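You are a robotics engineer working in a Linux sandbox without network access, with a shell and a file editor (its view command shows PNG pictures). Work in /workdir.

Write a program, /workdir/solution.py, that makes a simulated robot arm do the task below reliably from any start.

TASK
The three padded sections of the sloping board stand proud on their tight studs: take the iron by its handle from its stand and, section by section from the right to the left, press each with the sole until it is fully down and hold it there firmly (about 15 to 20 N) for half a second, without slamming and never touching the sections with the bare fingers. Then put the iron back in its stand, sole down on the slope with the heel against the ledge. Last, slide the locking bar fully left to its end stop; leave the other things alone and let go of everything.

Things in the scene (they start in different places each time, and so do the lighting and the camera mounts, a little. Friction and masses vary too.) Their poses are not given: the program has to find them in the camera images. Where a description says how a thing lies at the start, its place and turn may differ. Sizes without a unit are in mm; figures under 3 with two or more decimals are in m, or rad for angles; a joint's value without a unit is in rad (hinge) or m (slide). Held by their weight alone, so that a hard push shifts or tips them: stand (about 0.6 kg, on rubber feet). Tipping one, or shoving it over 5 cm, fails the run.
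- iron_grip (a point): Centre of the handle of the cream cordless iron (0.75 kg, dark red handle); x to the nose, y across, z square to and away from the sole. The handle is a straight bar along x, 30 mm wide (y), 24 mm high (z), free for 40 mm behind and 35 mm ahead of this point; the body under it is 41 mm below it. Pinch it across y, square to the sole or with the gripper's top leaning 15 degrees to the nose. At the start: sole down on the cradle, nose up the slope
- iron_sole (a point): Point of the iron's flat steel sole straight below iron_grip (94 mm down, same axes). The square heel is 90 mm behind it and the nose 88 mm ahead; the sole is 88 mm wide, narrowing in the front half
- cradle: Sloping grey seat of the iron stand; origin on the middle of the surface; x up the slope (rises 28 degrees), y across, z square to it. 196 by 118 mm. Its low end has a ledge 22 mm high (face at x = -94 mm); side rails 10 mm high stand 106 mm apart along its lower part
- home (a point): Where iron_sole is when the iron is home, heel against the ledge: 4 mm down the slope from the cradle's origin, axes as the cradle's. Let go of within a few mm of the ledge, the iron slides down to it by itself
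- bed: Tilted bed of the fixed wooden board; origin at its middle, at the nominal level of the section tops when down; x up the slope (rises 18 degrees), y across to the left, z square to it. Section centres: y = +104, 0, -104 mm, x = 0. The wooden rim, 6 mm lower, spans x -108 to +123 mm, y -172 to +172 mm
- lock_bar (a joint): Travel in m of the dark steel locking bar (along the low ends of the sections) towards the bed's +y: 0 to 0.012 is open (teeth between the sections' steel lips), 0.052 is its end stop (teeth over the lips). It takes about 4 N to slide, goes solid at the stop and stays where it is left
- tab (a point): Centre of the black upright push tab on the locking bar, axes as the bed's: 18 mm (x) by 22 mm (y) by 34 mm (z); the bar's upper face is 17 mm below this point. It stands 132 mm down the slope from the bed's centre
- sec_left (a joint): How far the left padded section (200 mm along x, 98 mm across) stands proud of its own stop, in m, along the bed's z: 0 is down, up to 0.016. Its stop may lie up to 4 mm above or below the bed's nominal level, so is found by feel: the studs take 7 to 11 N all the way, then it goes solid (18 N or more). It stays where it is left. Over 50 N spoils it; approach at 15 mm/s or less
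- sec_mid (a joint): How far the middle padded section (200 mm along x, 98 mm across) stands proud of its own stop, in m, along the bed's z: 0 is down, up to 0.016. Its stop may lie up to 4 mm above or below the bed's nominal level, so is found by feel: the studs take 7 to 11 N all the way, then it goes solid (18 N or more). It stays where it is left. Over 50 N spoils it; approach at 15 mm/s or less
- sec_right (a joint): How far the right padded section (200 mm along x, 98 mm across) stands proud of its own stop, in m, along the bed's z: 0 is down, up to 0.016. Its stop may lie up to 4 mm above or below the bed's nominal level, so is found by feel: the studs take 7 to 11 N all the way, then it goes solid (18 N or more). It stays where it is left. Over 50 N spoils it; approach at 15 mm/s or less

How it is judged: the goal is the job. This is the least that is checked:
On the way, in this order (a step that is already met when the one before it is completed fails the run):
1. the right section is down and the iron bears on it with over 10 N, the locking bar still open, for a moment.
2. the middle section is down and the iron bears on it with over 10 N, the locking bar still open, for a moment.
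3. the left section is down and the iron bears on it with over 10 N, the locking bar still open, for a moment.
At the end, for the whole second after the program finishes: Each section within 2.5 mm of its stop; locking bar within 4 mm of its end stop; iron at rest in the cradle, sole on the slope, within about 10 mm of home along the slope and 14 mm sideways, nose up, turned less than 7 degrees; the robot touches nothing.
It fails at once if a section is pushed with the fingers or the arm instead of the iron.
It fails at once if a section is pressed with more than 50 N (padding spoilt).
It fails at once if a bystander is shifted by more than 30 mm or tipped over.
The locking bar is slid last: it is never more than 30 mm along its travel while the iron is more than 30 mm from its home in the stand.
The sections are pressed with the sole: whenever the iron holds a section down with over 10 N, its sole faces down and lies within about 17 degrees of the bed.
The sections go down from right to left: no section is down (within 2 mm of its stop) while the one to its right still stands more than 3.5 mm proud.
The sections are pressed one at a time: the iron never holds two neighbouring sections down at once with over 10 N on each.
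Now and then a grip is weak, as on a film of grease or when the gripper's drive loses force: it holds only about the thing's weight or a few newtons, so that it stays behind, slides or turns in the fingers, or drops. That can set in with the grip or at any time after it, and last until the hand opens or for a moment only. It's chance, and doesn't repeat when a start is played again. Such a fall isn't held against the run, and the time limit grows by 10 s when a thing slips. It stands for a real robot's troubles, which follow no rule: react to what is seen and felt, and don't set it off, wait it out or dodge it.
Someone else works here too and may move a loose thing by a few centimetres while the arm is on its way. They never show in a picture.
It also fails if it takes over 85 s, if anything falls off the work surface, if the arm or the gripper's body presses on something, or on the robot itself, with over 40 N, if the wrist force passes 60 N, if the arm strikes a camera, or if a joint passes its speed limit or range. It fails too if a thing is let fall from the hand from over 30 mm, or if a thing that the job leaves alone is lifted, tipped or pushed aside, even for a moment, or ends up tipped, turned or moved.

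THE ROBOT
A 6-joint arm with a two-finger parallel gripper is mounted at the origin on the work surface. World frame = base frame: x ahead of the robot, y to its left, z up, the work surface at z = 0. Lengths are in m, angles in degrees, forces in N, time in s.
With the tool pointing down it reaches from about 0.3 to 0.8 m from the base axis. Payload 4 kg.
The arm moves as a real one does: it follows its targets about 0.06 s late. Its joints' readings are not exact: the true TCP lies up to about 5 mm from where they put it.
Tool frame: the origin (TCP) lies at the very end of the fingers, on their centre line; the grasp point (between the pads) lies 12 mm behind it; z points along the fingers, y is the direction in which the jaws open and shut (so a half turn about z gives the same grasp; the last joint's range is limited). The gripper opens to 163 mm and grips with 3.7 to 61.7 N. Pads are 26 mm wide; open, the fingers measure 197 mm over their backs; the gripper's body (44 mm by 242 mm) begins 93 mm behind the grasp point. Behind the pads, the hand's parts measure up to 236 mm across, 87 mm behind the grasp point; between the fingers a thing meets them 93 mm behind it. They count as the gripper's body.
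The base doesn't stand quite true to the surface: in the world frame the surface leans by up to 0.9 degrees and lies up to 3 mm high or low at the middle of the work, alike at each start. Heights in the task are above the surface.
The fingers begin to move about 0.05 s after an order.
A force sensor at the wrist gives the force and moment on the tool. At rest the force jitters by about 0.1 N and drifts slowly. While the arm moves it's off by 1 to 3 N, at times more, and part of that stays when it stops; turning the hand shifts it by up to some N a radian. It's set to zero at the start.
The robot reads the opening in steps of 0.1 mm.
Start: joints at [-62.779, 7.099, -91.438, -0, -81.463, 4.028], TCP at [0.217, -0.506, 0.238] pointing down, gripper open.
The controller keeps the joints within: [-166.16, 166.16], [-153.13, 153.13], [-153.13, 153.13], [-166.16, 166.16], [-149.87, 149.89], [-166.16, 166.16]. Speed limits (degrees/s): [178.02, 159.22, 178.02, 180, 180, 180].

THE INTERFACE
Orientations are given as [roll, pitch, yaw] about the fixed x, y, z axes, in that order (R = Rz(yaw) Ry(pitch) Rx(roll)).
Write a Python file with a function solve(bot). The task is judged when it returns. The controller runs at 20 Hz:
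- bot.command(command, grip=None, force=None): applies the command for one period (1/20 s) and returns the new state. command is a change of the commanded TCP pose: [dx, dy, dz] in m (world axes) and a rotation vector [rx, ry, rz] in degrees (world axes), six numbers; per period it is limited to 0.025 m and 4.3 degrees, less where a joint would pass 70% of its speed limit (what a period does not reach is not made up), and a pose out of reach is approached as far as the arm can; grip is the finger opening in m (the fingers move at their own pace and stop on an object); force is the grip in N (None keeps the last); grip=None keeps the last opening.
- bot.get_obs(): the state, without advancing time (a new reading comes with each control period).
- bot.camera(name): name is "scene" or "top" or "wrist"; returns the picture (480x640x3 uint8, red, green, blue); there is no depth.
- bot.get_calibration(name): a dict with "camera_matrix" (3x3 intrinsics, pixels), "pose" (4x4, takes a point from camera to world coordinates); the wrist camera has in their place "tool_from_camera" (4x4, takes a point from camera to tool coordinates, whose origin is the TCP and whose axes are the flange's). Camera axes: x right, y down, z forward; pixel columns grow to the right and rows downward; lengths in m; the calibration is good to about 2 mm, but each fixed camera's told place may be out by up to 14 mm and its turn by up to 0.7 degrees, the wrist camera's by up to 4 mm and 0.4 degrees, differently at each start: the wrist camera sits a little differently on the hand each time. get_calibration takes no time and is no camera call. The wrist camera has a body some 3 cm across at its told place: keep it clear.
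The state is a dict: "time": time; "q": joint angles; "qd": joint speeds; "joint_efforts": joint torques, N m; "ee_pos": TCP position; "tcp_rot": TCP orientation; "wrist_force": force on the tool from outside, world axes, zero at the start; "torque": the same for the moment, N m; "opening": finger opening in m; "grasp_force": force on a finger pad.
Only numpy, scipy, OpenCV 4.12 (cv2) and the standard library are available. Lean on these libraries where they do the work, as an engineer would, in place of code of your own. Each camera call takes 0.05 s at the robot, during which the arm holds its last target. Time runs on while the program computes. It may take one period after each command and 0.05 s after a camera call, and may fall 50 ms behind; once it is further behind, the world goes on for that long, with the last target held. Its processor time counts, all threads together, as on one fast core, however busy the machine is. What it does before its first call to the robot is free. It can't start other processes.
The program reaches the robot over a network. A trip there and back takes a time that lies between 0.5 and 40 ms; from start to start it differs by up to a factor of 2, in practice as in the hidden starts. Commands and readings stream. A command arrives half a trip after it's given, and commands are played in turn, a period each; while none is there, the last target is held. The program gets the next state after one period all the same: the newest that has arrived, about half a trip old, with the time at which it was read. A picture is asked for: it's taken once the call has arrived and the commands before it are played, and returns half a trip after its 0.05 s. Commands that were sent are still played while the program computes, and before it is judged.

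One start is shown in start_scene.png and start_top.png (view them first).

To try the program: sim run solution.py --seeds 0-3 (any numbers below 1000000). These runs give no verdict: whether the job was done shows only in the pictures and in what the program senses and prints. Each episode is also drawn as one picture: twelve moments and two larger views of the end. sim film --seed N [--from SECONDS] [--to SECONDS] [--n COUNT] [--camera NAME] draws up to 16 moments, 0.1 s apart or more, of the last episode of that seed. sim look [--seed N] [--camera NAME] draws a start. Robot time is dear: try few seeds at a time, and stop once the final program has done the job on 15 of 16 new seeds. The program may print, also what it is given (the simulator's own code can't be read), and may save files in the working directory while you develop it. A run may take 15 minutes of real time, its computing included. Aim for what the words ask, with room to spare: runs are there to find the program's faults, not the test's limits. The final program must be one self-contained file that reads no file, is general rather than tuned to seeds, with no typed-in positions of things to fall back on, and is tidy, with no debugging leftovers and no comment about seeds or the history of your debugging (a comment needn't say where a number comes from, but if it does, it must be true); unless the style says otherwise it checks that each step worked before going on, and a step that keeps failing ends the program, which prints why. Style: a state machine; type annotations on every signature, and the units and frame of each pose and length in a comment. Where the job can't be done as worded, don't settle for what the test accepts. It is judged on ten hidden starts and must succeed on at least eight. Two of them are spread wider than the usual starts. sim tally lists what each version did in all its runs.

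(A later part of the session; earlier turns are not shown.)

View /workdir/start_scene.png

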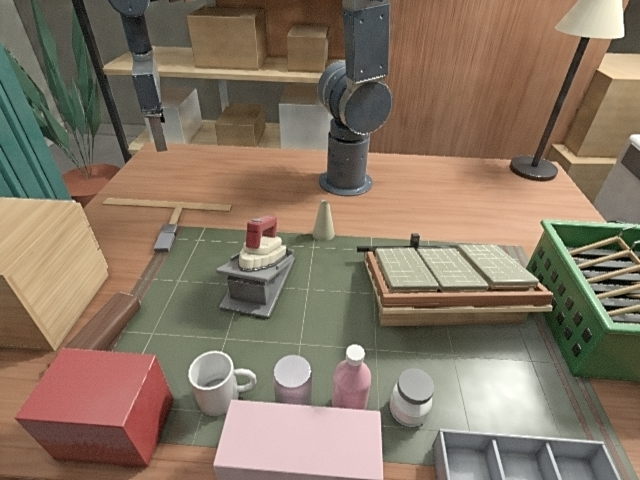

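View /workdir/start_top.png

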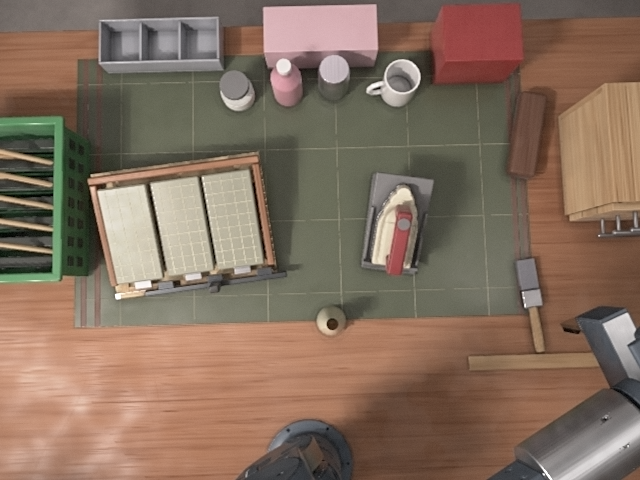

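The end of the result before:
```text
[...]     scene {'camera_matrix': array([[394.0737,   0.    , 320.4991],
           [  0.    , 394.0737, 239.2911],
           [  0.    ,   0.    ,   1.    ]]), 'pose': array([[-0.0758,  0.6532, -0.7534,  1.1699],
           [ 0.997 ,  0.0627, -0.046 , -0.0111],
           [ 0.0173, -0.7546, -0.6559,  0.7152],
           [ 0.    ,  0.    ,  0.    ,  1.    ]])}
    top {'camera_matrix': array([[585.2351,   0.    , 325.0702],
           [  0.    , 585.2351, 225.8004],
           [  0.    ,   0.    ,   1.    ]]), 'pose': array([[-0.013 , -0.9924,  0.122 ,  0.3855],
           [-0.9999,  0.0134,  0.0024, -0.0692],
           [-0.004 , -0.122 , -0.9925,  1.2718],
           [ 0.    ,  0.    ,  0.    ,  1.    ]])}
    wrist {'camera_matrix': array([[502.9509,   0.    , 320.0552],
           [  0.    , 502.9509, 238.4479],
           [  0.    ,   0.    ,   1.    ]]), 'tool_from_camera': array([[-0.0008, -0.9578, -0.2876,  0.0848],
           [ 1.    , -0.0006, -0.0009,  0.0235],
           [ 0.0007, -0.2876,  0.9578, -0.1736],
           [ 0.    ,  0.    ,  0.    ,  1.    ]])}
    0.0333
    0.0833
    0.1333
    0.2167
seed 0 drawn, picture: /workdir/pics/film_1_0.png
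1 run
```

```bash
cd /workdir; cat > dev/p1.py <<'E'
import numpy as np, pickle, cv2
from scipy.spatial.transform import Rotation as Ro
def pose(s):
    T=np.eye(4); T[:3,:3]=Ro.from_euler('xyz',s['tcp_rot'],degrees=True).as_matrix(); T[:3,3]=s['ee_pos']; return T
def solve(bot):
    np.set_printoptions(precision=4,suppress=True,linewidth=200)
    cal={n:bot.get_calibration(n) for n in ('scene','top','wrist')}
    rec=[]
    def snap(n):
        im=bot.camera(n); s=bot.get_obs()
        T=cal[n]['pose'] if n!='wrist' else pose(s)@cal[n]['tool_from_camera']
        rec.append(dict(name=n,im=im,K=cal[n]['camera_matrix'],T=np.array(T),s=s))
    C=[pose(bot.get_obs())]
    def move(T,grip=None):
        A=C[0]; dp=T[:3,3]-A[:3,3]; dr=Ro.from_matrix(T[:3,:3]@A[:3,:3].T).as_rotvec(degrees=True)
        n=int(max(np.linalg.norm(dp)/0.25,np.linalg.norm(dr)/45,0.5)*20)
        u=np.linspace(0,1,n+1); u=u*u*(3-2*u)
        for d in np.diff(u): bot.command(np.r_[dp*d,dr*d],grip=grip)
        for i in range(7): s=bot.command([0]*6)
        C[0]=T
        P=pose(s); print(round(s['time'],2),P[:3,3],P[:3,3]-T[:3,3],Ro.from_matrix(T[:3,:3]@P[:3,:3].T).as_rotvec(degrees=True),s['q'].round(0),s['wrist_force'],s['opening'])
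    def look(tg,dist,yaw,pitch,roll=0):
        R=Ro.from_euler('ZYX',[yaw,pitch,180+roll],degrees=True).as_matrix()
        X=np.array(cal['wrist']['tool_from_camera'])
        T=np.eye(4); T[:3,:3]=R; T[:3,3]=np.array(tg)-R@(X[:3,3]+dist*X[:3,2]); return T
    snap('top'); snap('scene'); snap('wrist')
    T=C[0].copy(); T[2,3]=0.33; move(T)
    I=(0.49,-0.28,0.11); B=(0.55,0.125,0.08)
    for a in [(I,.36,0,-13),(I,.33,0,-40),(I,.36,0,10),(I,.36,-75,10),(I,.38,-75,25),(I,.38,0,-15,35),(I,.38,0,-15,-35),(B,.45,-15,-18),(B,.45,-15,-45),(B,.45,-15,0),(B,.42,75,10),(B,.42,75,25),((0.45,0.15,0.06),.27,-15,-18)]:
        move(look(*a)); snap('wrist')
    for g in (0.10,0.06,0.03,0.0):
        move(C[0],grip=g); snap('wrist')
    snap('top'); snap('scene')
    pickle.dump(rec,open('/workdir/data/p1.pkl','wb'))
E
sim run dev/p1.py --seeds 0; python3 -c "
import cv2,numpy as np,pickle
r=pickle.load(open('data/p1.pkl','rb'))
im=[x['im'][...,::-1] for x in r]
print(len(im))
cv2.imwrite('m1.png',np.vstack([np.hstack(im[3:6]),np.hstack(im[6:9]),np.hstack(im[9:12])]))
cv2.imwrite('m2.png',np.vstack([np.hstack(im[12:15]),np.hstack(im[15:18]),np.hstack(im[18:20]+[im[21]])]))
"
```

View /workdir/m1.png

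View /workdir/m2.png

```text
seed 0: ran (28.26 s)
  peaks (forces smoothed over 0.04 s; joint_speed as a share of its limit): {'wrist_N': 2.77, 'joint_speed': 0.62}
  printed:
    1.09 [ 0.2166 -0.5054  0.3308] [ 0.0002 -0.0004  0.0008] [ 0.0926  0.0473 -0.0003] [-63.   6. -82.   0. -92.   4.] [ 0.0532  0.2335 -0.0981] 0.163308
    2.94 [ 0.4691 -0.2562  0.2805] [-0.0006  0.0006 -0.0005] [-0.0475 -0.0517 -0.0867] [ -28.   -6. -101.    6.  -75.  -30.] [-2.8814 -1.2981 -0.728 ] 0.163308
    3.98 [ 0.4067 -0.2581  0.2262] [ 0.0006 -0.0013  0.0006] [-0.0543  0.0294  0.025 ] [ -49.  -29. -130.   36.  -56.  -63.] [-2.6338 -1.0049 -1.7875] 0.163308
    5.52 [ 0.539  -0.2558  0.279 ] [0.0009 0.0011 0.0037] [ 0.0448  0.4351 -0.141 ] [-20.  22. -70.  -3. -97. -20.] [-3.4967 -1.5636  1.1679] 0.163308
    7.6 [ 0.5248 -0.3212  0.2761] [-0.0001 -0.0007  0.0007] [ 0.0993 -0.0441  0.0085] [-32.  24. -67.   7. -96.  44.] [ 0.4924 -0.0036  0.2735] 0.163308
    8.54 [ 0.5376 -0.374   0.2775] [-0.0013 -0.0009  0.0053] [0.3036 0.2631 0.1563] [ -39.   46.  -38.   16. -115.   40.] [0.4026 0.1028 1.7114] 0.163308
    10.88 [ 0.4706 -0.3703  0.2811] [ 0.0008 -0.0001  0.0013] [ 0.0396  0.1174 -0.0101] [ -52.   31.  -63.   33. -106.  -53.] [-3.2493 -1.3997  0.4766] 0.163308
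    12.87 [ 0.476  -0.1525  0.2534] [-0.0007 -0.0007 -0.0008] [-0.0385 -0.0738 -0.0114] [  10.  -14. -122.  -40.  -70.   28.] [-2.7251 -1.698  -1.4576] 0.163308
    14.55 [0.5204 0.1565 0.3401] [ 0.0003 -0.0004  0.0015] [ 0.0188  0.1282 -0.0051] [ 28.  -9. -99. -13. -77.  45.] [-2.4377 -0.7928 -0.7985] 0.163308
    15.58 [0.4113 0.1867 0.2942] [0.0008 0.0004 0.0006] [-0.0352 -0.0041  0.0268] [  59.  -34. -135.  -46.  -71.   87.] [-1.522  -1.4829 -2.1488] 0.163308
    16.98 [0.5983 0.1332 0.3418] [-0.0007 -0.0025  0.0044] [0.0111 0.4074 0.1426] [ 16.  16. -69.  -0. -94.  31.] [-3.1486 -0.6918  0.7956] 0.163308
    19.41 [0.5471 0.2036 0.2999] [0.     0.     0.0009] [-0.1191 -0.0213 -0.0236] [ 28.  18. -74.  -7. -95. -47.] [-3.0511 -4.7623  0.3019] 0.163308
    20.35 [0.5609 0.2564 0.2776] [-0.0003  0.0006  0.0055] [-0.3644  0.3987 -0.1459] [  36.   34.  -58.  -16. -106.  -41.] [-3.1512 -4.8298  1.4179] 0.163308
    22.93 [0.4234 0.1792 0.1386] [-0.0006 -0.0018 -0.0001] [ 0.0678 -0.0045  0.1043] [  38.  -15. -128.  -17.  -58.   61.] [-2.6417 -0.0678 -0.7714] 0.163308
    23.87 [0.4242 0.1806 0.1394] [ 0.0002 -0.0005  0.0008] [0.0244 0.0819 0.0029] [  38.  -15. -128.  -17.  -57.   61.] [-2.5906 -0.5502 -0.8263] 0.099944
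    24.81 [0.4242 0.1806 0.1394] [ 0.0002 -0.0005  0.0008] [0.0239 0.0832 0.0021] [  38.  -15. -128.  -17.  -57.   61.] [-2.5982 -0.7475 -0.8592] 0.060016
    25.74 [0.4242 0.1806 0.1394] [ 0.0002 -0.0005  0.0008] [0.0238 0.0826 0.003 ] [  38.  -15. -128.  -17.  -57.   61.] [-2.2234 -0.6249 -0.736 ] 0.030008
    26.68 [0.4242 0.1806 0.1394] [ 0.0002 -0.0005  0.0008] [0.0238 0.0828 0.0028] [  38.  -15. -128.  -17.  -57.   61.] [-2.5417 -0.6679 -0.8574] 0.000496
seed 0 drawn, picture: /workdir/pics/film_2_0.png
1 run
22
```

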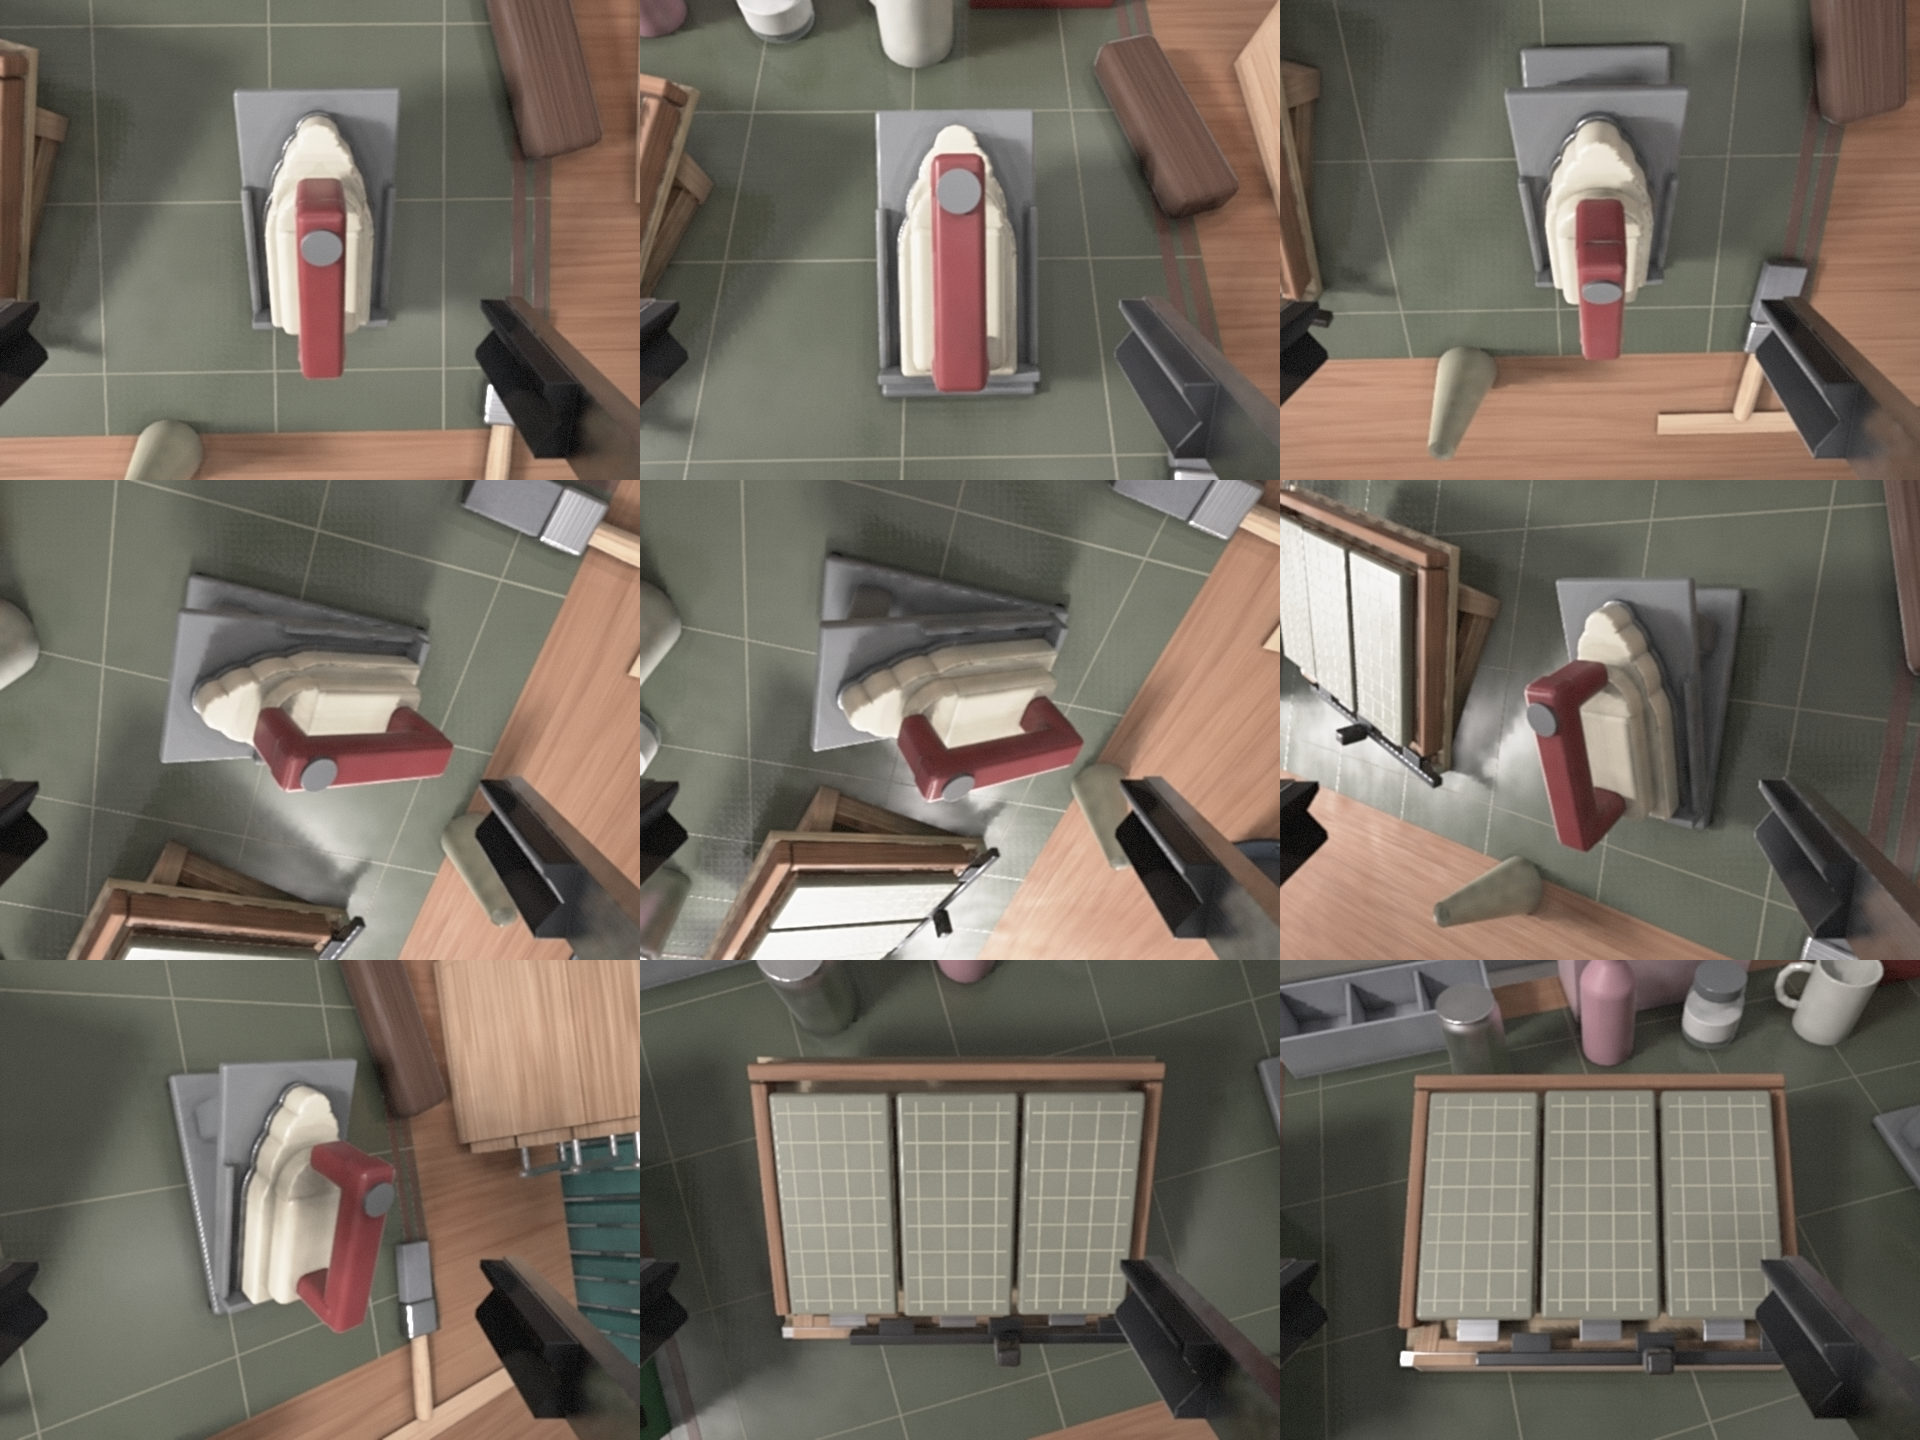

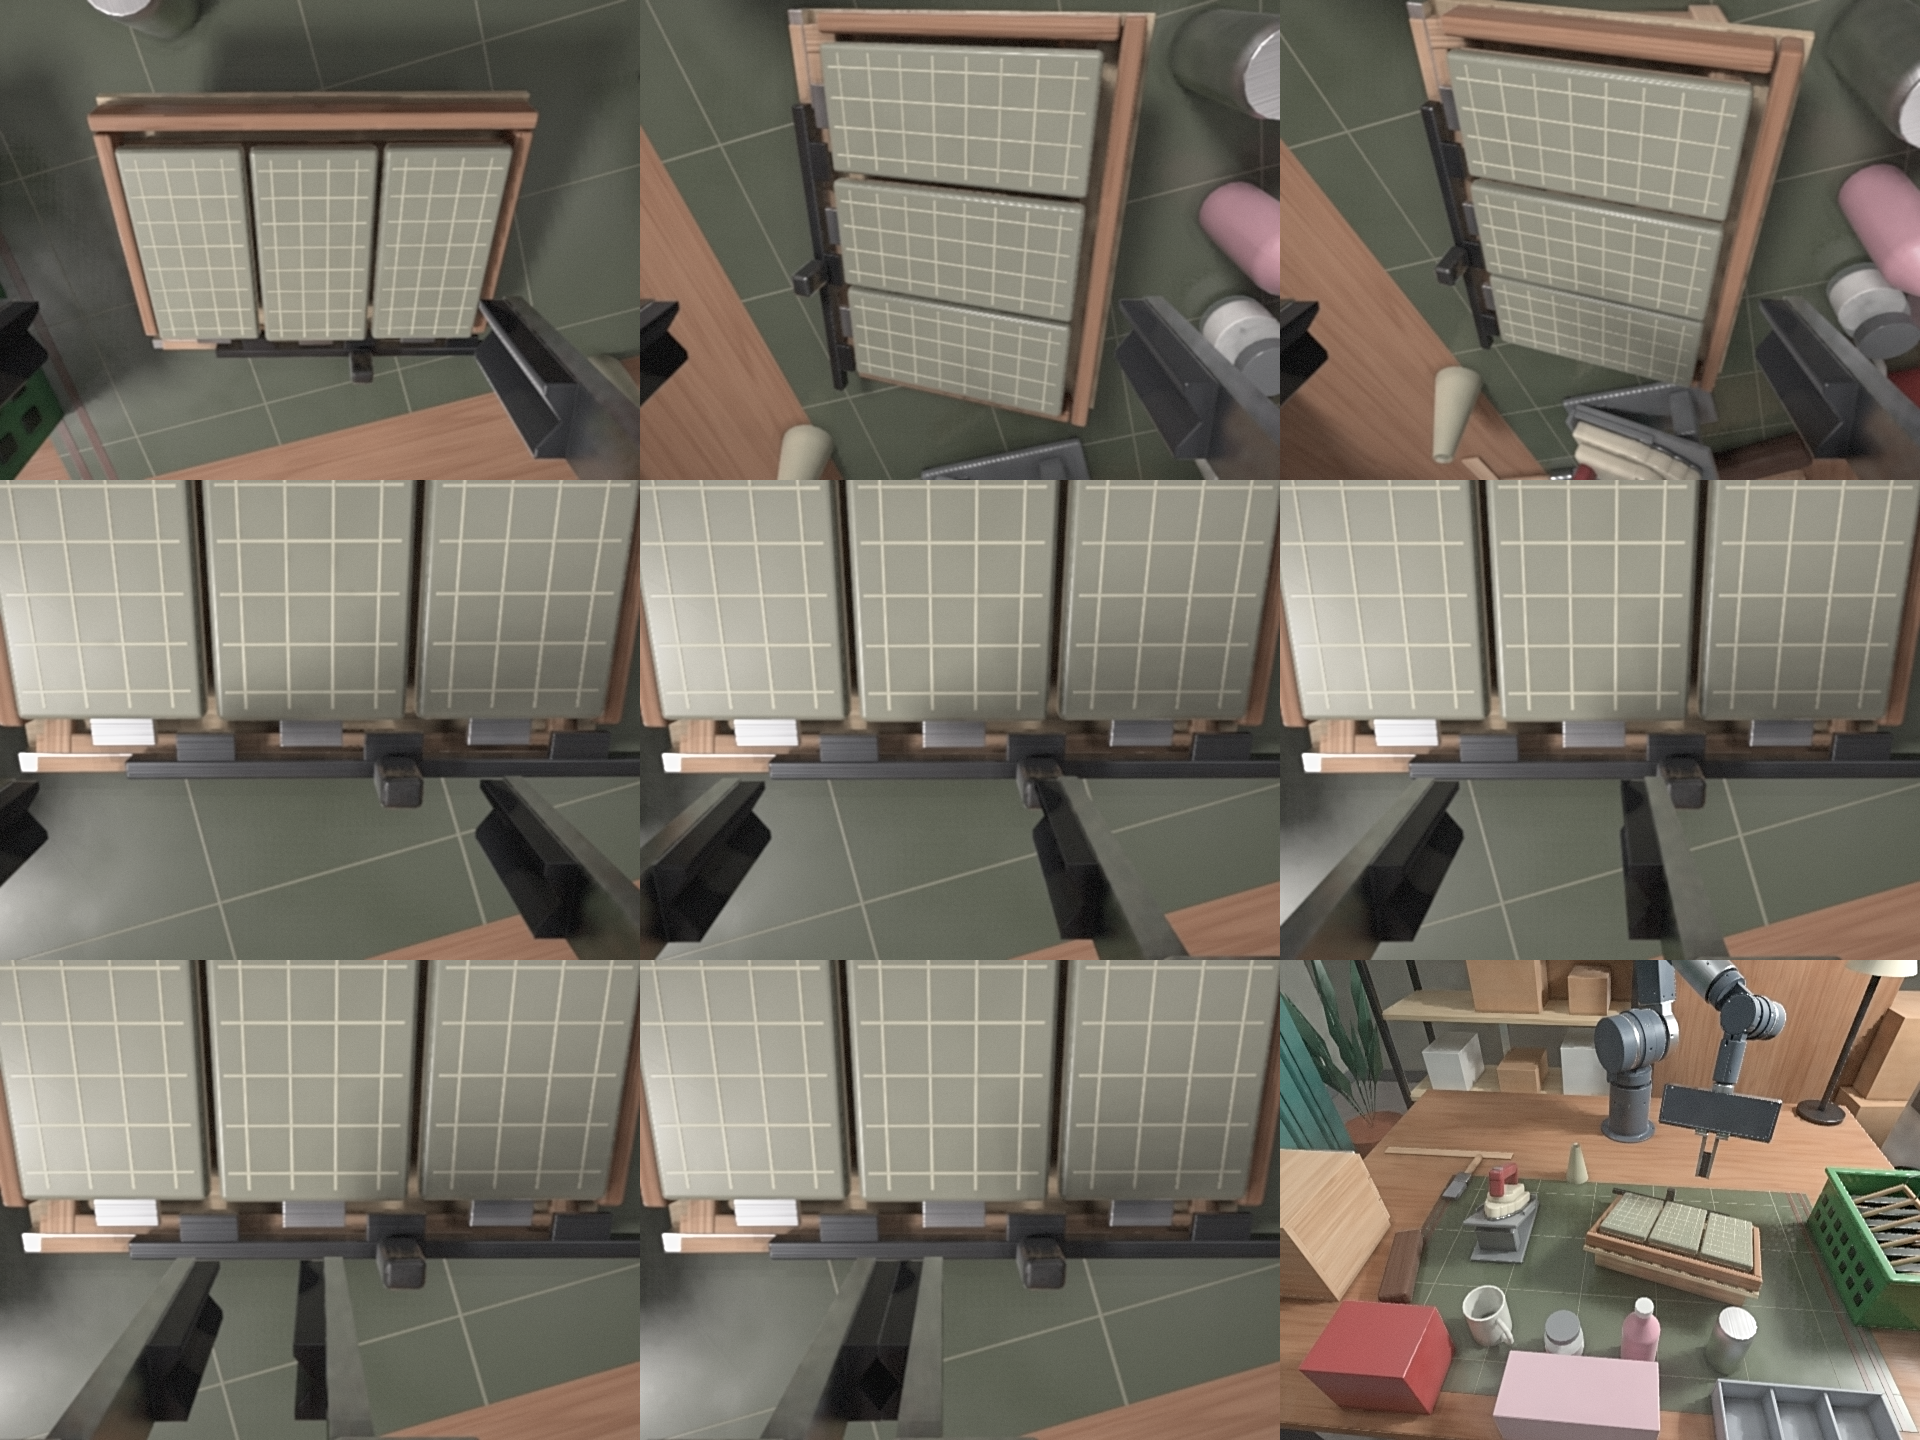

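```bash
cd /workdir; cat > dev/zoom.py <<'E'
import cv2,numpy as np,pickle
r=pickle.load(open('data/p1.pkl','rb'))
def crop(i,x0,y0,w,h,s=3):
    c=cv2.resize(r[i]['im'][y0:y0+h,x0:x0+w,::-1],None,fx=s,fy=s,interpolation=cv2.INTER_CUBIC)
    c=np.clip(255*(c/255.)**0.7,0,255).astype(np.uint8)
    for x in range((x0//20+1)*20,x0+w,20): cv2.putText(c,str(x),(int((x-x0+.5)*s),12),0,.35,(0,255,255)); cv2.line(c,(int((x-x0+.5)*s),0),(int((x-x0+.5)*s),20),(0,255,255))
    for y in range((y0//20+1)*20,y0+h,20): cv2.putText(c,str(y),(0,int((y-y0+.5)*s)),0,.35,(0,255,255)); cv2.line(c,(0,int((y-y0+.5)*s)),(20,int((y-y0+.5)*s)),(0,255,255))
    return c
if __name__=='__main__':
  a=np.hstack([crop(4,210,90,213,320),crop(8,260,85,213,320),crop(9,170,85,213,320)])
  b=np.hstack([crop(6,150,80,320,240),crop(7,150,80,320,240)])[:,:a.shape[1]]
  cv2.imwrite('m1.png',np.vstack([a,b]))
E
python3 dev/zoom.py
```

View /workdir/m1.png

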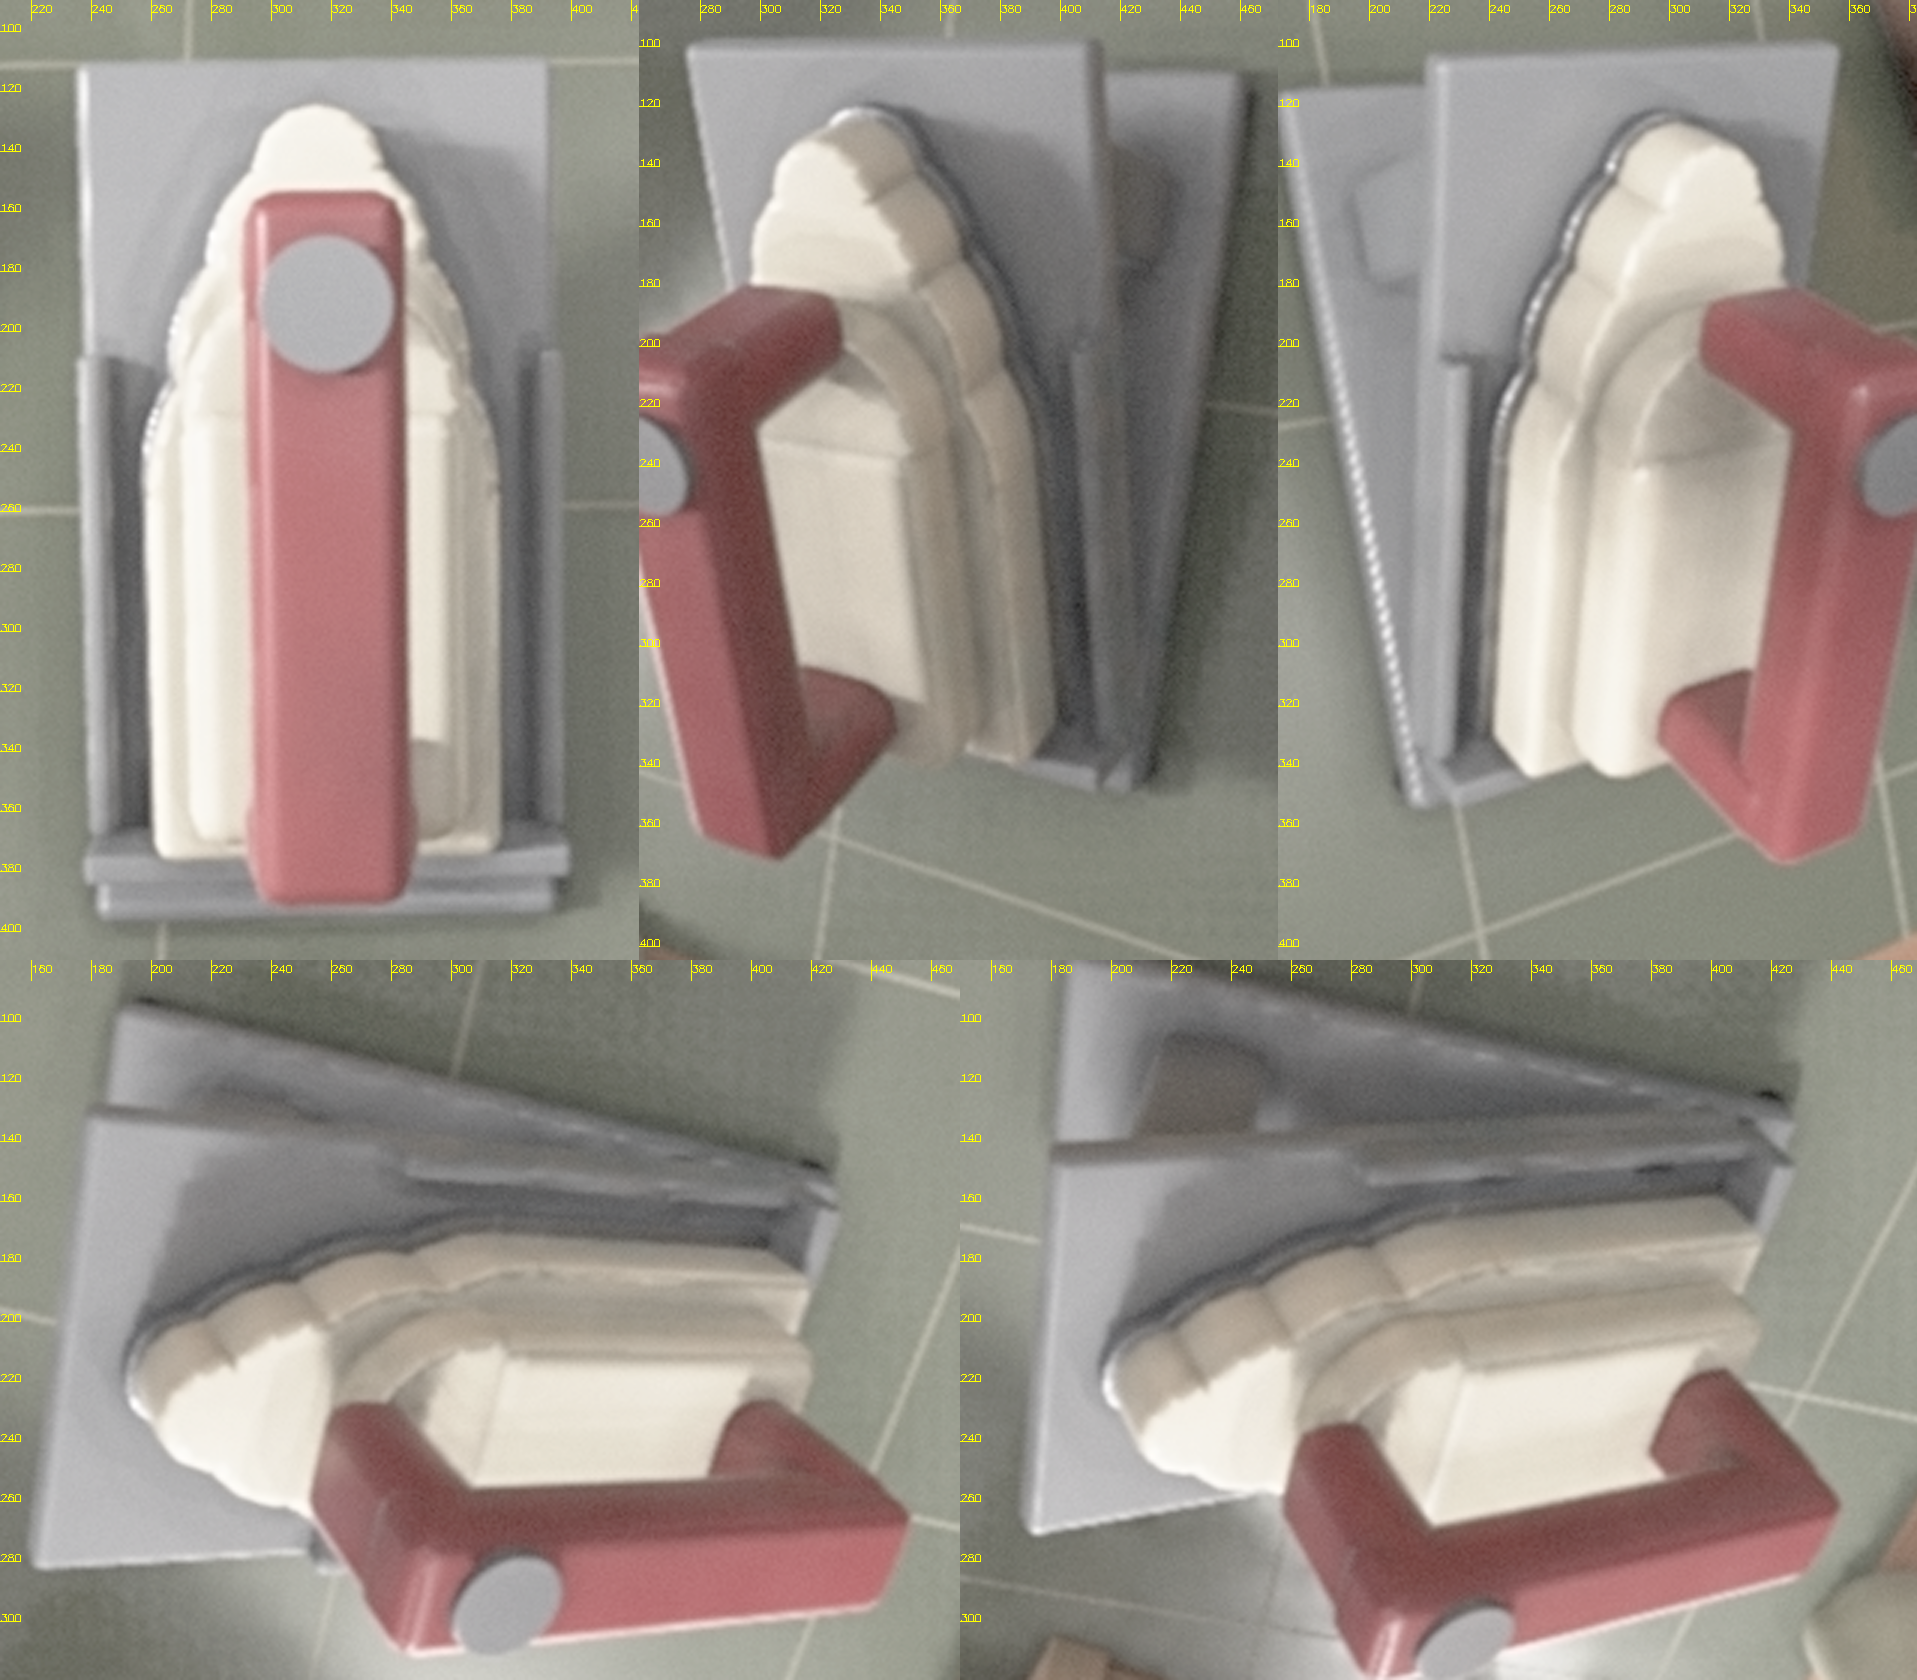

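```bash
cd /workdir; cat > dev/tri.py <<'E'
import cv2,numpy as np,pickle
from scipy.spatial.transform import Rotation as Ro
np.set_printoptions(precision=1,suppress=True,linewidth=200)
r=pickle.load(open('data/p1.pkl','rb'))
def tri(d):
    A=np.zeros((3,3));b=np.zeros(3)
    for i,uv in d.items():
        T=r[i]['T'];v=T[:3,:3]@np.linalg.solve(r[i]['K'],[*uv,1]);v/=np.linalg.norm(v);P=np.eye(3)-np.outer(v,v);A+=P;b+=P@T[:3,3]
    p=np.linalg.solve(A,b)
    e=[np.linalg.norm(proj(i,p)-uv) for i,uv in d.items()]
    return p,np.array(e)
def proj(i,p):
    T=r[i]['T'];c=(p-T[:3,3])@T[:3,:3];u=c@r[i]['K'].T;return u[...,:2]/u[...,2:]
def frame(p,yaw,sl):
    T=np.eye(4);T[:3,:3]=Ro.from_euler('ZY',[yaw,-sl],degrees=True).as_matrix();T[:3,3]=p;return T
def rect(i,F,z,ex,ey,s=4,axis='xy'):
    xs=np.arange(ex[1],ex[0],-1/s);ys=np.arange(ey[1],ey[0],-1/s)
    X,Y=np.meshgrid(xs,ys,indexing='ij');P=np.stack([X,Y,X*0+z],-1)/1000
    uv=proj(i,P@F[:3,:3].T+F[:3,3]).astype(np.float32)
    c=cv2.remap(r[i]['im'][...,::-1],uv[...,0],uv[...,1],cv2.INTER_CUBIC)
    c=np.clip(255*(c/255.)**0.7,0,255).astype(np.uint8)
    for x in range(int(ex[0]//10+1)*10,ex[1],10): v=int((ex[1]-x)*s);cv2.putText(c,str(x),(0,v),0,.35,(0,255,255));cv2.line(c,(0,v),(30,v),(0,255,255))
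    for y in range(int(ey[0]//10+1)*10,ey[1],10): v=int((ey[1]-y)*s);cv2.putText(c,str(y),(v,10),0,.3,(0,255,255));cv2.line(c,(v,0),(v,20),(0,255,255))
    return c
if __name__=='__main__':
    L,e=tri({4:(236,112),8:(276,100),9:(222,105),6:(160,283),7:(173,271)});print(L*1e3,e)
    R,e=tri({4:(392,111),8:(411,100),9:(356,101),6:(179,133),7:(181,147)});print(R*1e3,e,np.linalg.norm(L-R))
    D,e=tri({4:(318.3,191.7),6:(319,295),7:(319,306.5),8:(264,240),9:(377,240)});print(D*1e3,e)
    yaw=np.degrees(np.arctan2(-(L-R)[0],(L-R)[1]));F=frame((L+R)/2,yaw,28);F[:3,3]-=F[:3,0]*.098
    print(yaw,F[:3,3]*1e3,'dial',(D-F[:3,3])@F[:3,:3]*1e3)
    cv2.imwrite('m1.png',np.hstack([rect(4,F,z,(-120,115),(-75,75)) for z in (0,24,104)]))
    # board
    a,e=tri({10:(131,135),11:(150,133),12:(116,148),13:(462,47),14:(470,87)});print(a*1e3,e)
    b,e=tri({10:(504,133),11:(488,132),12:(513,147),13:(423,416),14:(414,386)});print(b*1e3,e,np.linalg.norm(a-b))
    yaw=np.degrees(np.arctan2(-(a-b)[0],(a-b)[1]));B=frame((a+b)/2,yaw,18);B[:3,3]-=B[:3,0]*.1
    print(yaw,B[:3,3]*1e3)
    t,e=tri({10:(368,396),11:(380,404),12:(362,371),13:(163,286),14:(165,273),15:(403,311)});print('tab top',(t-B[:3,3])@B[:3,:3]*1e3,e)
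    cv2.imwrite('m2.png',rect(11,B,0,(-170,140),(-220,200),s=4))
E
python3 dev/tri.py
```

View /workdir/m1.png

View /workdir/m2.png

```text
[ 593.3 -217.6  112.5] [3.5 1.8 5.1 4.2 3.3]
[ 595.5 -333.5  110.1] [2.4 3.7 5.4 5.1 5. ] 0.11599537633634756
[ 488.7 -279.   178.3] [2.2 3.4 2.4 3.9 2.5]
1.128416165028703 [ 507.9 -277.3   65.3] dial [ 36.1  -1.3 108.7]
[673.1 251.5 125. ] [2.6 1.9 1.9 3.3 2.5]
[596.1 -42.4 127.5] [3.9 4.2 2.3 4.2 4.7] 0.3038370936052888
-14.681735793192844 [542.6 128.6  95.3]
tab top [-130.5  -45.5   24. ] [2.  3.2 3.6 3.5 0.7 1. ]
```

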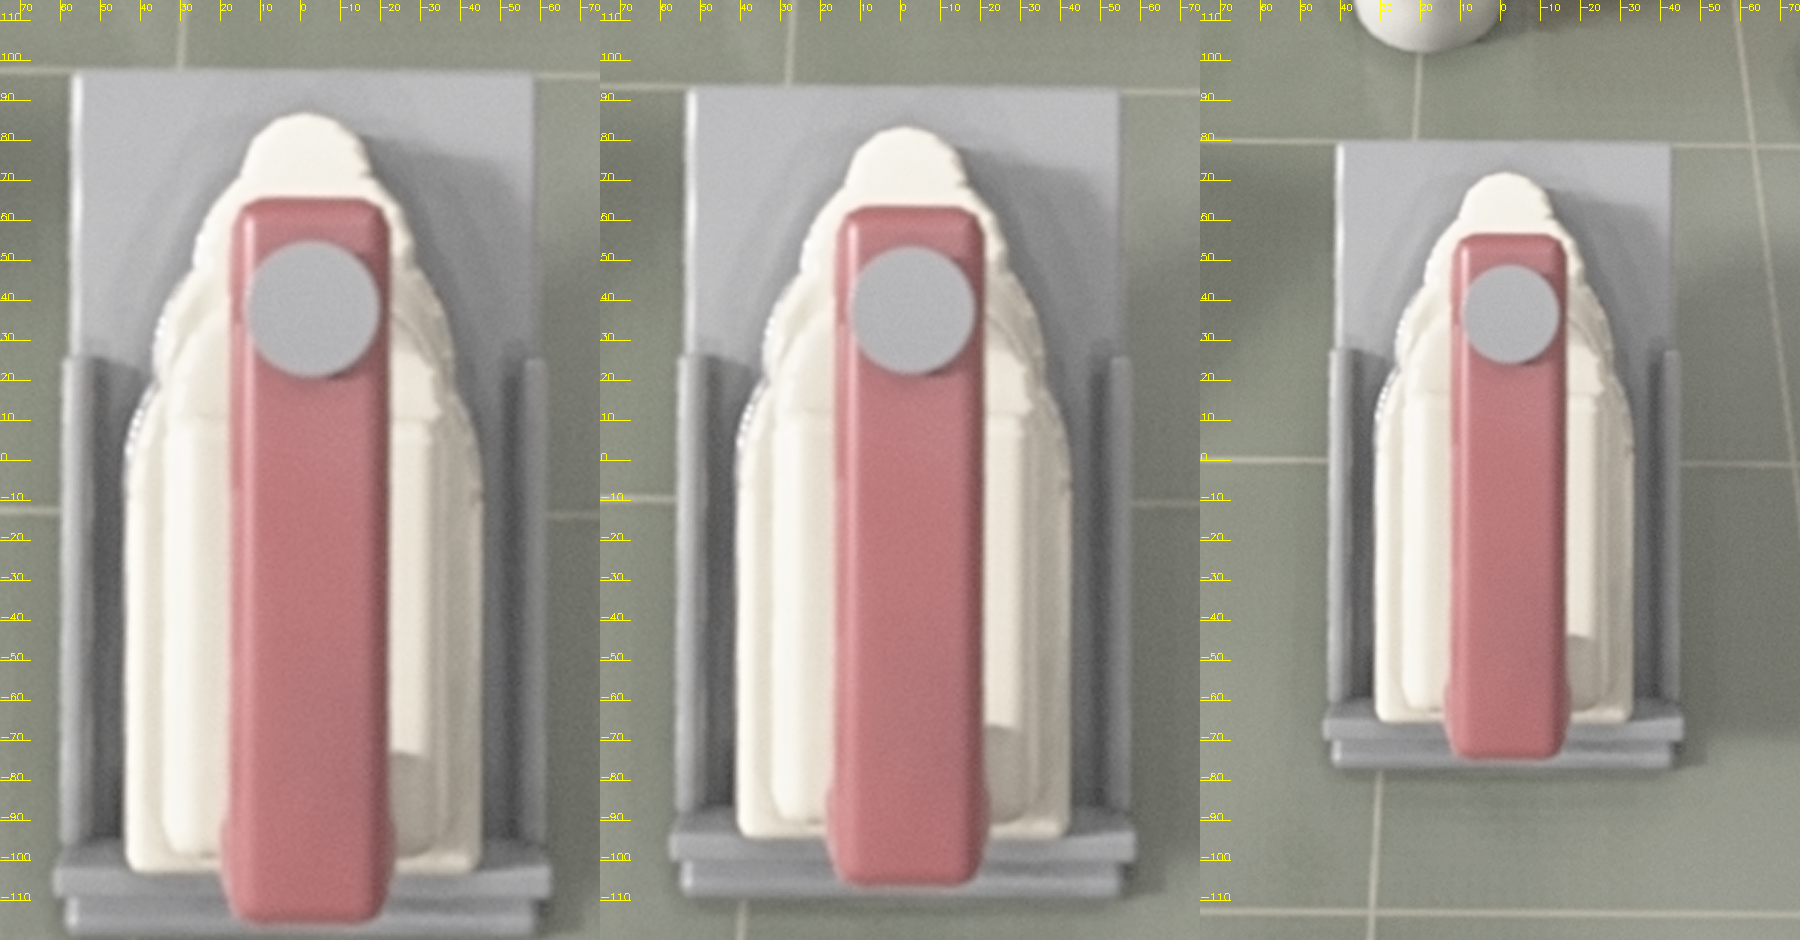

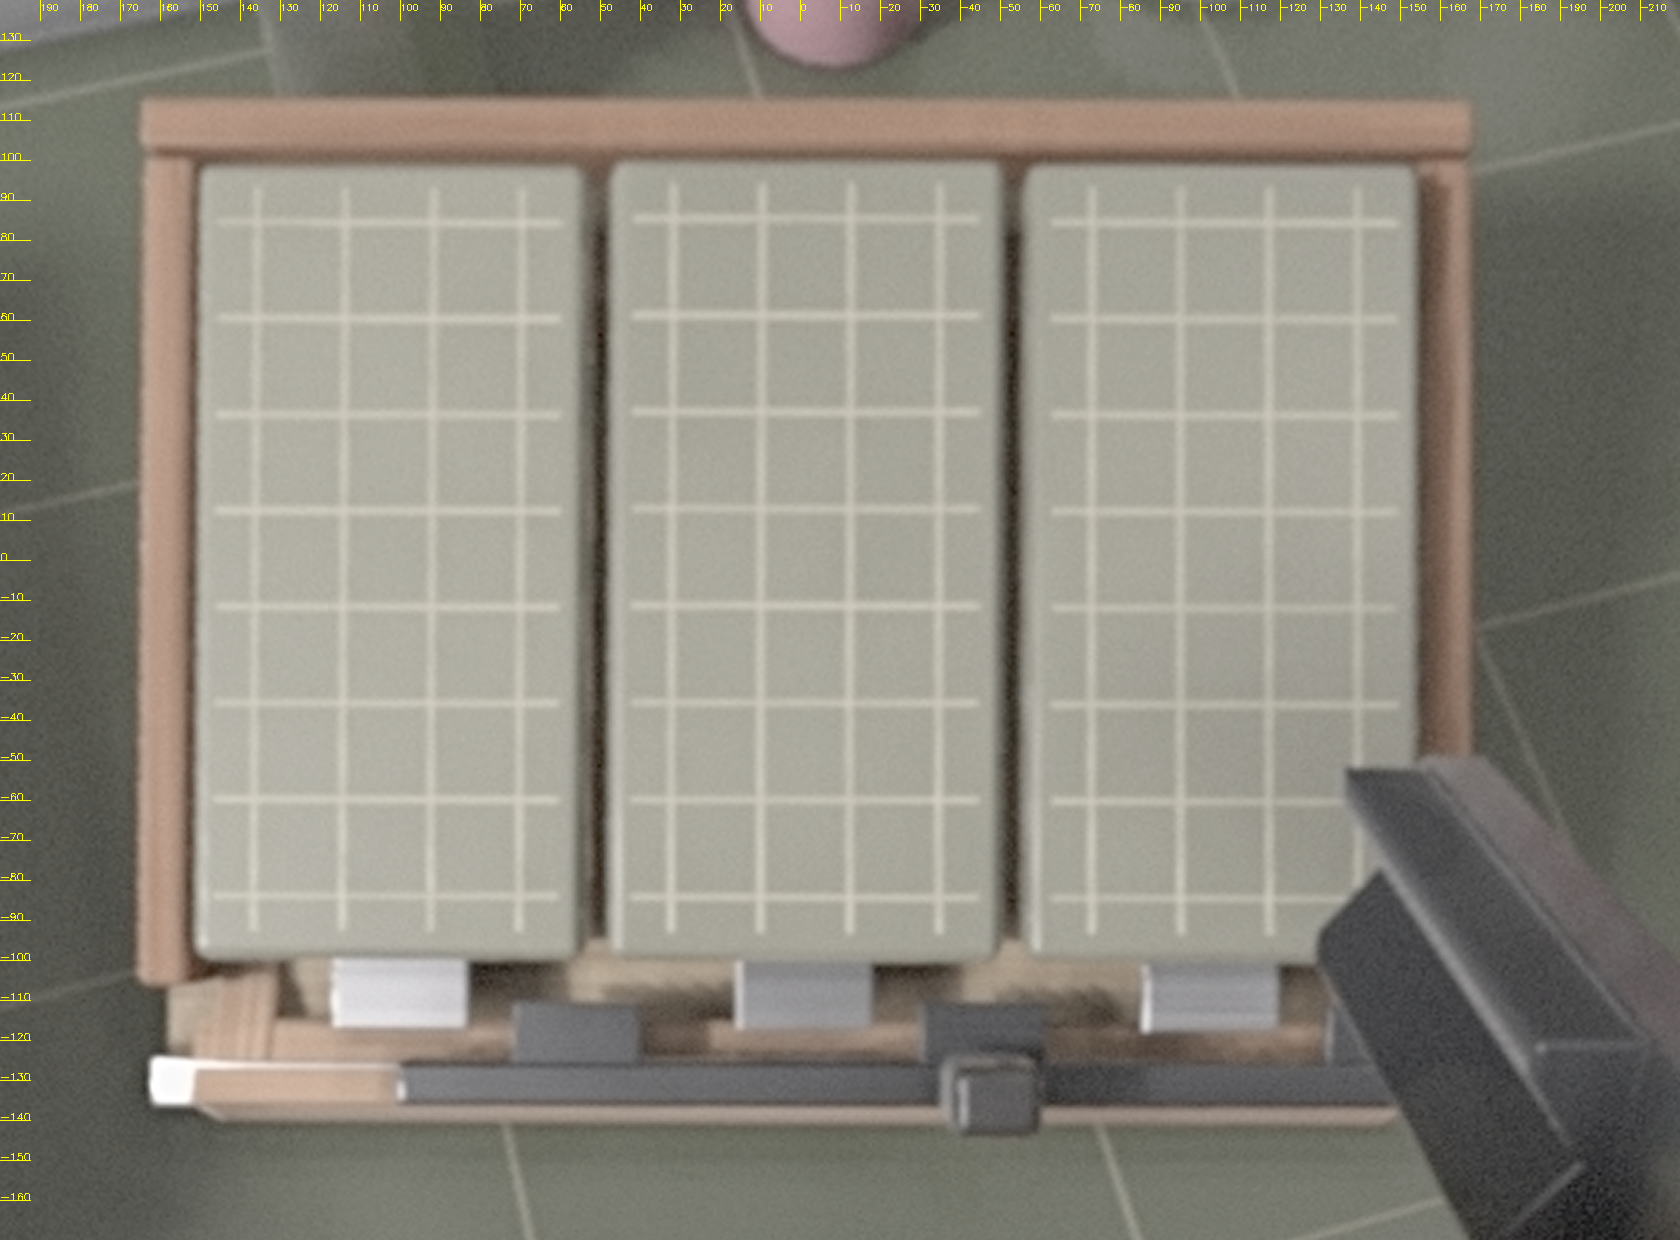

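```bash
cd /workdir; cat > dev/kin.py <<'E'
import numpy as np,pickle
from scipy.spatial.transform import Rotation as Ro
from scipy.optimize import least_squares
np.set_printoptions(precision=4,suppress=True,linewidth=200)
r=pickle.load(open('data/p1.pkl','rb'))
ax=np.array([[0,0,1],[0,1,0],[0,-1,0],[0,0,1],[0,-1,0],[0,0,1.]])
def fk(q,p,sg):
    off=[[0,0,0],[p[0],0,p[1]],[0,0,p[2]],[p[3],p[4],0],[p[5],0,p[6]],[p[7],p[8],0]]
    R=np.eye(3);t=np.zeros(3);J=[]
    for i in range(6):
        t=t+R@off[i];J.append(t);R=R@Ro.from_rotvec(ax[i]*sg[i]*q[i],degrees=True).as_matrix()
    return t+R@[0,0,p[9]],R@np.diag([-1,-1,1]),J
best=None
for s4 in(1,-1):
  for s6 in (1,-1):
    sg=[1,1,1,s4,1,s6]
    e=[(Ro.from_matrix(fk(x['s']['q'],np.zeros(10),sg)[1])*Ro.from_euler('xyz',x['s']['tcp_rot'],degrees=True).inv()).magnitude() for x in r]
    if best is None or max(e)<best[0]: best=(max(e),sg)
print(best);sg=best[1]
o=least_squares(lambda p:np.concatenate([fk(x['s']['q'],p,sg)[0]-x['s']['ee_pos'] for x in r]),np.zeros(10));P=o.x;print(P,abs(o.fun).max())
def ik(p,R):
    def f(q): t,Q,_=fk(q,P,sg);return np.r_[(t-p)*3,Ro.from_matrix(Q@R.T).as_rotvec()]
    o=least_squares(f,[np.degrees(np.arctan2(p[1],p[0])),0,-110,0,-70,0]);return o.x,abs(o.fun).max()
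for p,yaw,pit in [((.46,-.28,.14),0,28),((.38,-.2,.14),0,28),((.33,-.2,.22),0,28),((.33,-.15,.14),-20,28),((.30,-.15,.22),-20,28),((.30,-.15,.22),-20,13),((.42,.0,.2),-20,18),((.33,.05,.06),0,18),((.33,.05,.06),0,0),((.6,.35,.18),-25,18)]:
    q,e=ik(np.array(p),Ro.from_euler('ZYX',[yaw,-pit,180],degrees=True).as_matrix());print(p,yaw,pit,q.round(0),round(e,4),fk(q,P,sg)[2][4])
import sys;sys.path.insert(0,'dev')
from tri import tri
print('cone tip',tri({5:(161,450),6:(504,437),8:(162,434),9:(0,0)} if 0 else {5:(161,450),6:(504,437),8:(162,434)})[0]*1000)
E
python3 dev/kin.py
```

```text
(7.016929979813132e-16, [1, 1, 1, 1, 1, 1])
[-0.      0.2974  0.362   0.      0.0154 -0.      0.5095 -0.     -0.054   0.3425] 3.3306690738754696e-16
(0.46, -0.28, 0.14) 0 28 [ -38.   -9. -121.   23.  -48.  -51.] 0.0 [ 0.3363 -0.2461  0.4621]
(0.38, -0.2, 0.14) 0 28 [ -36.  -31. -138.   20.  -52.  -45.] 0.0 [ 0.253  -0.1619  0.4604]
(0.33, -0.2, 0.22) 0 28 [ -42.  -43. -136.   20.  -68.  -46.] 0.0 [ 0.2037 -0.1627  0.5408]
(0.33, -0.15, 0.14) -20 28 [ -17.  -59. -154.   -2.  -57.    4.] 0.0 [ 0.1945 -0.0433  0.4408]
(0.3, -0.15, 0.22) -20 28 [ -20.  -66. -147.   -0.  -71.    0.] 0.0 [ 0.1673 -0.0442  0.5224]
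(0.3, -0.15, 0.22) -20 13 [ -20.  -44. -135.   -0.  -77.    0.] 0.0 [ 0.246  -0.0729  0.5537]
(0.42, 0.0, 0.2) -20 18 [  13.  -30. -131.  -11.  -65.   37.] 0.0 [0.3066 0.0874 0.5158]
(0.33, 0.05, 0.06) 0 18 [  22.  -45. -155.   -8.  -53.   26.] 0.0 [0.2015 0.0985 0.3784]
(0.33, 0.05, 0.06) 0 0 [  15.  -19. -137.    0.  -62.   15.] 0.0 [0.3158 0.1021 0.4025]
(0.6, 0.35, 0.18) -25 18 [ 41.  24. -82. -18. -68.  72.] 0.0 [0.4667 0.4304 0.4898]
cone tip [ 281.7 -136.8  114.1]
```

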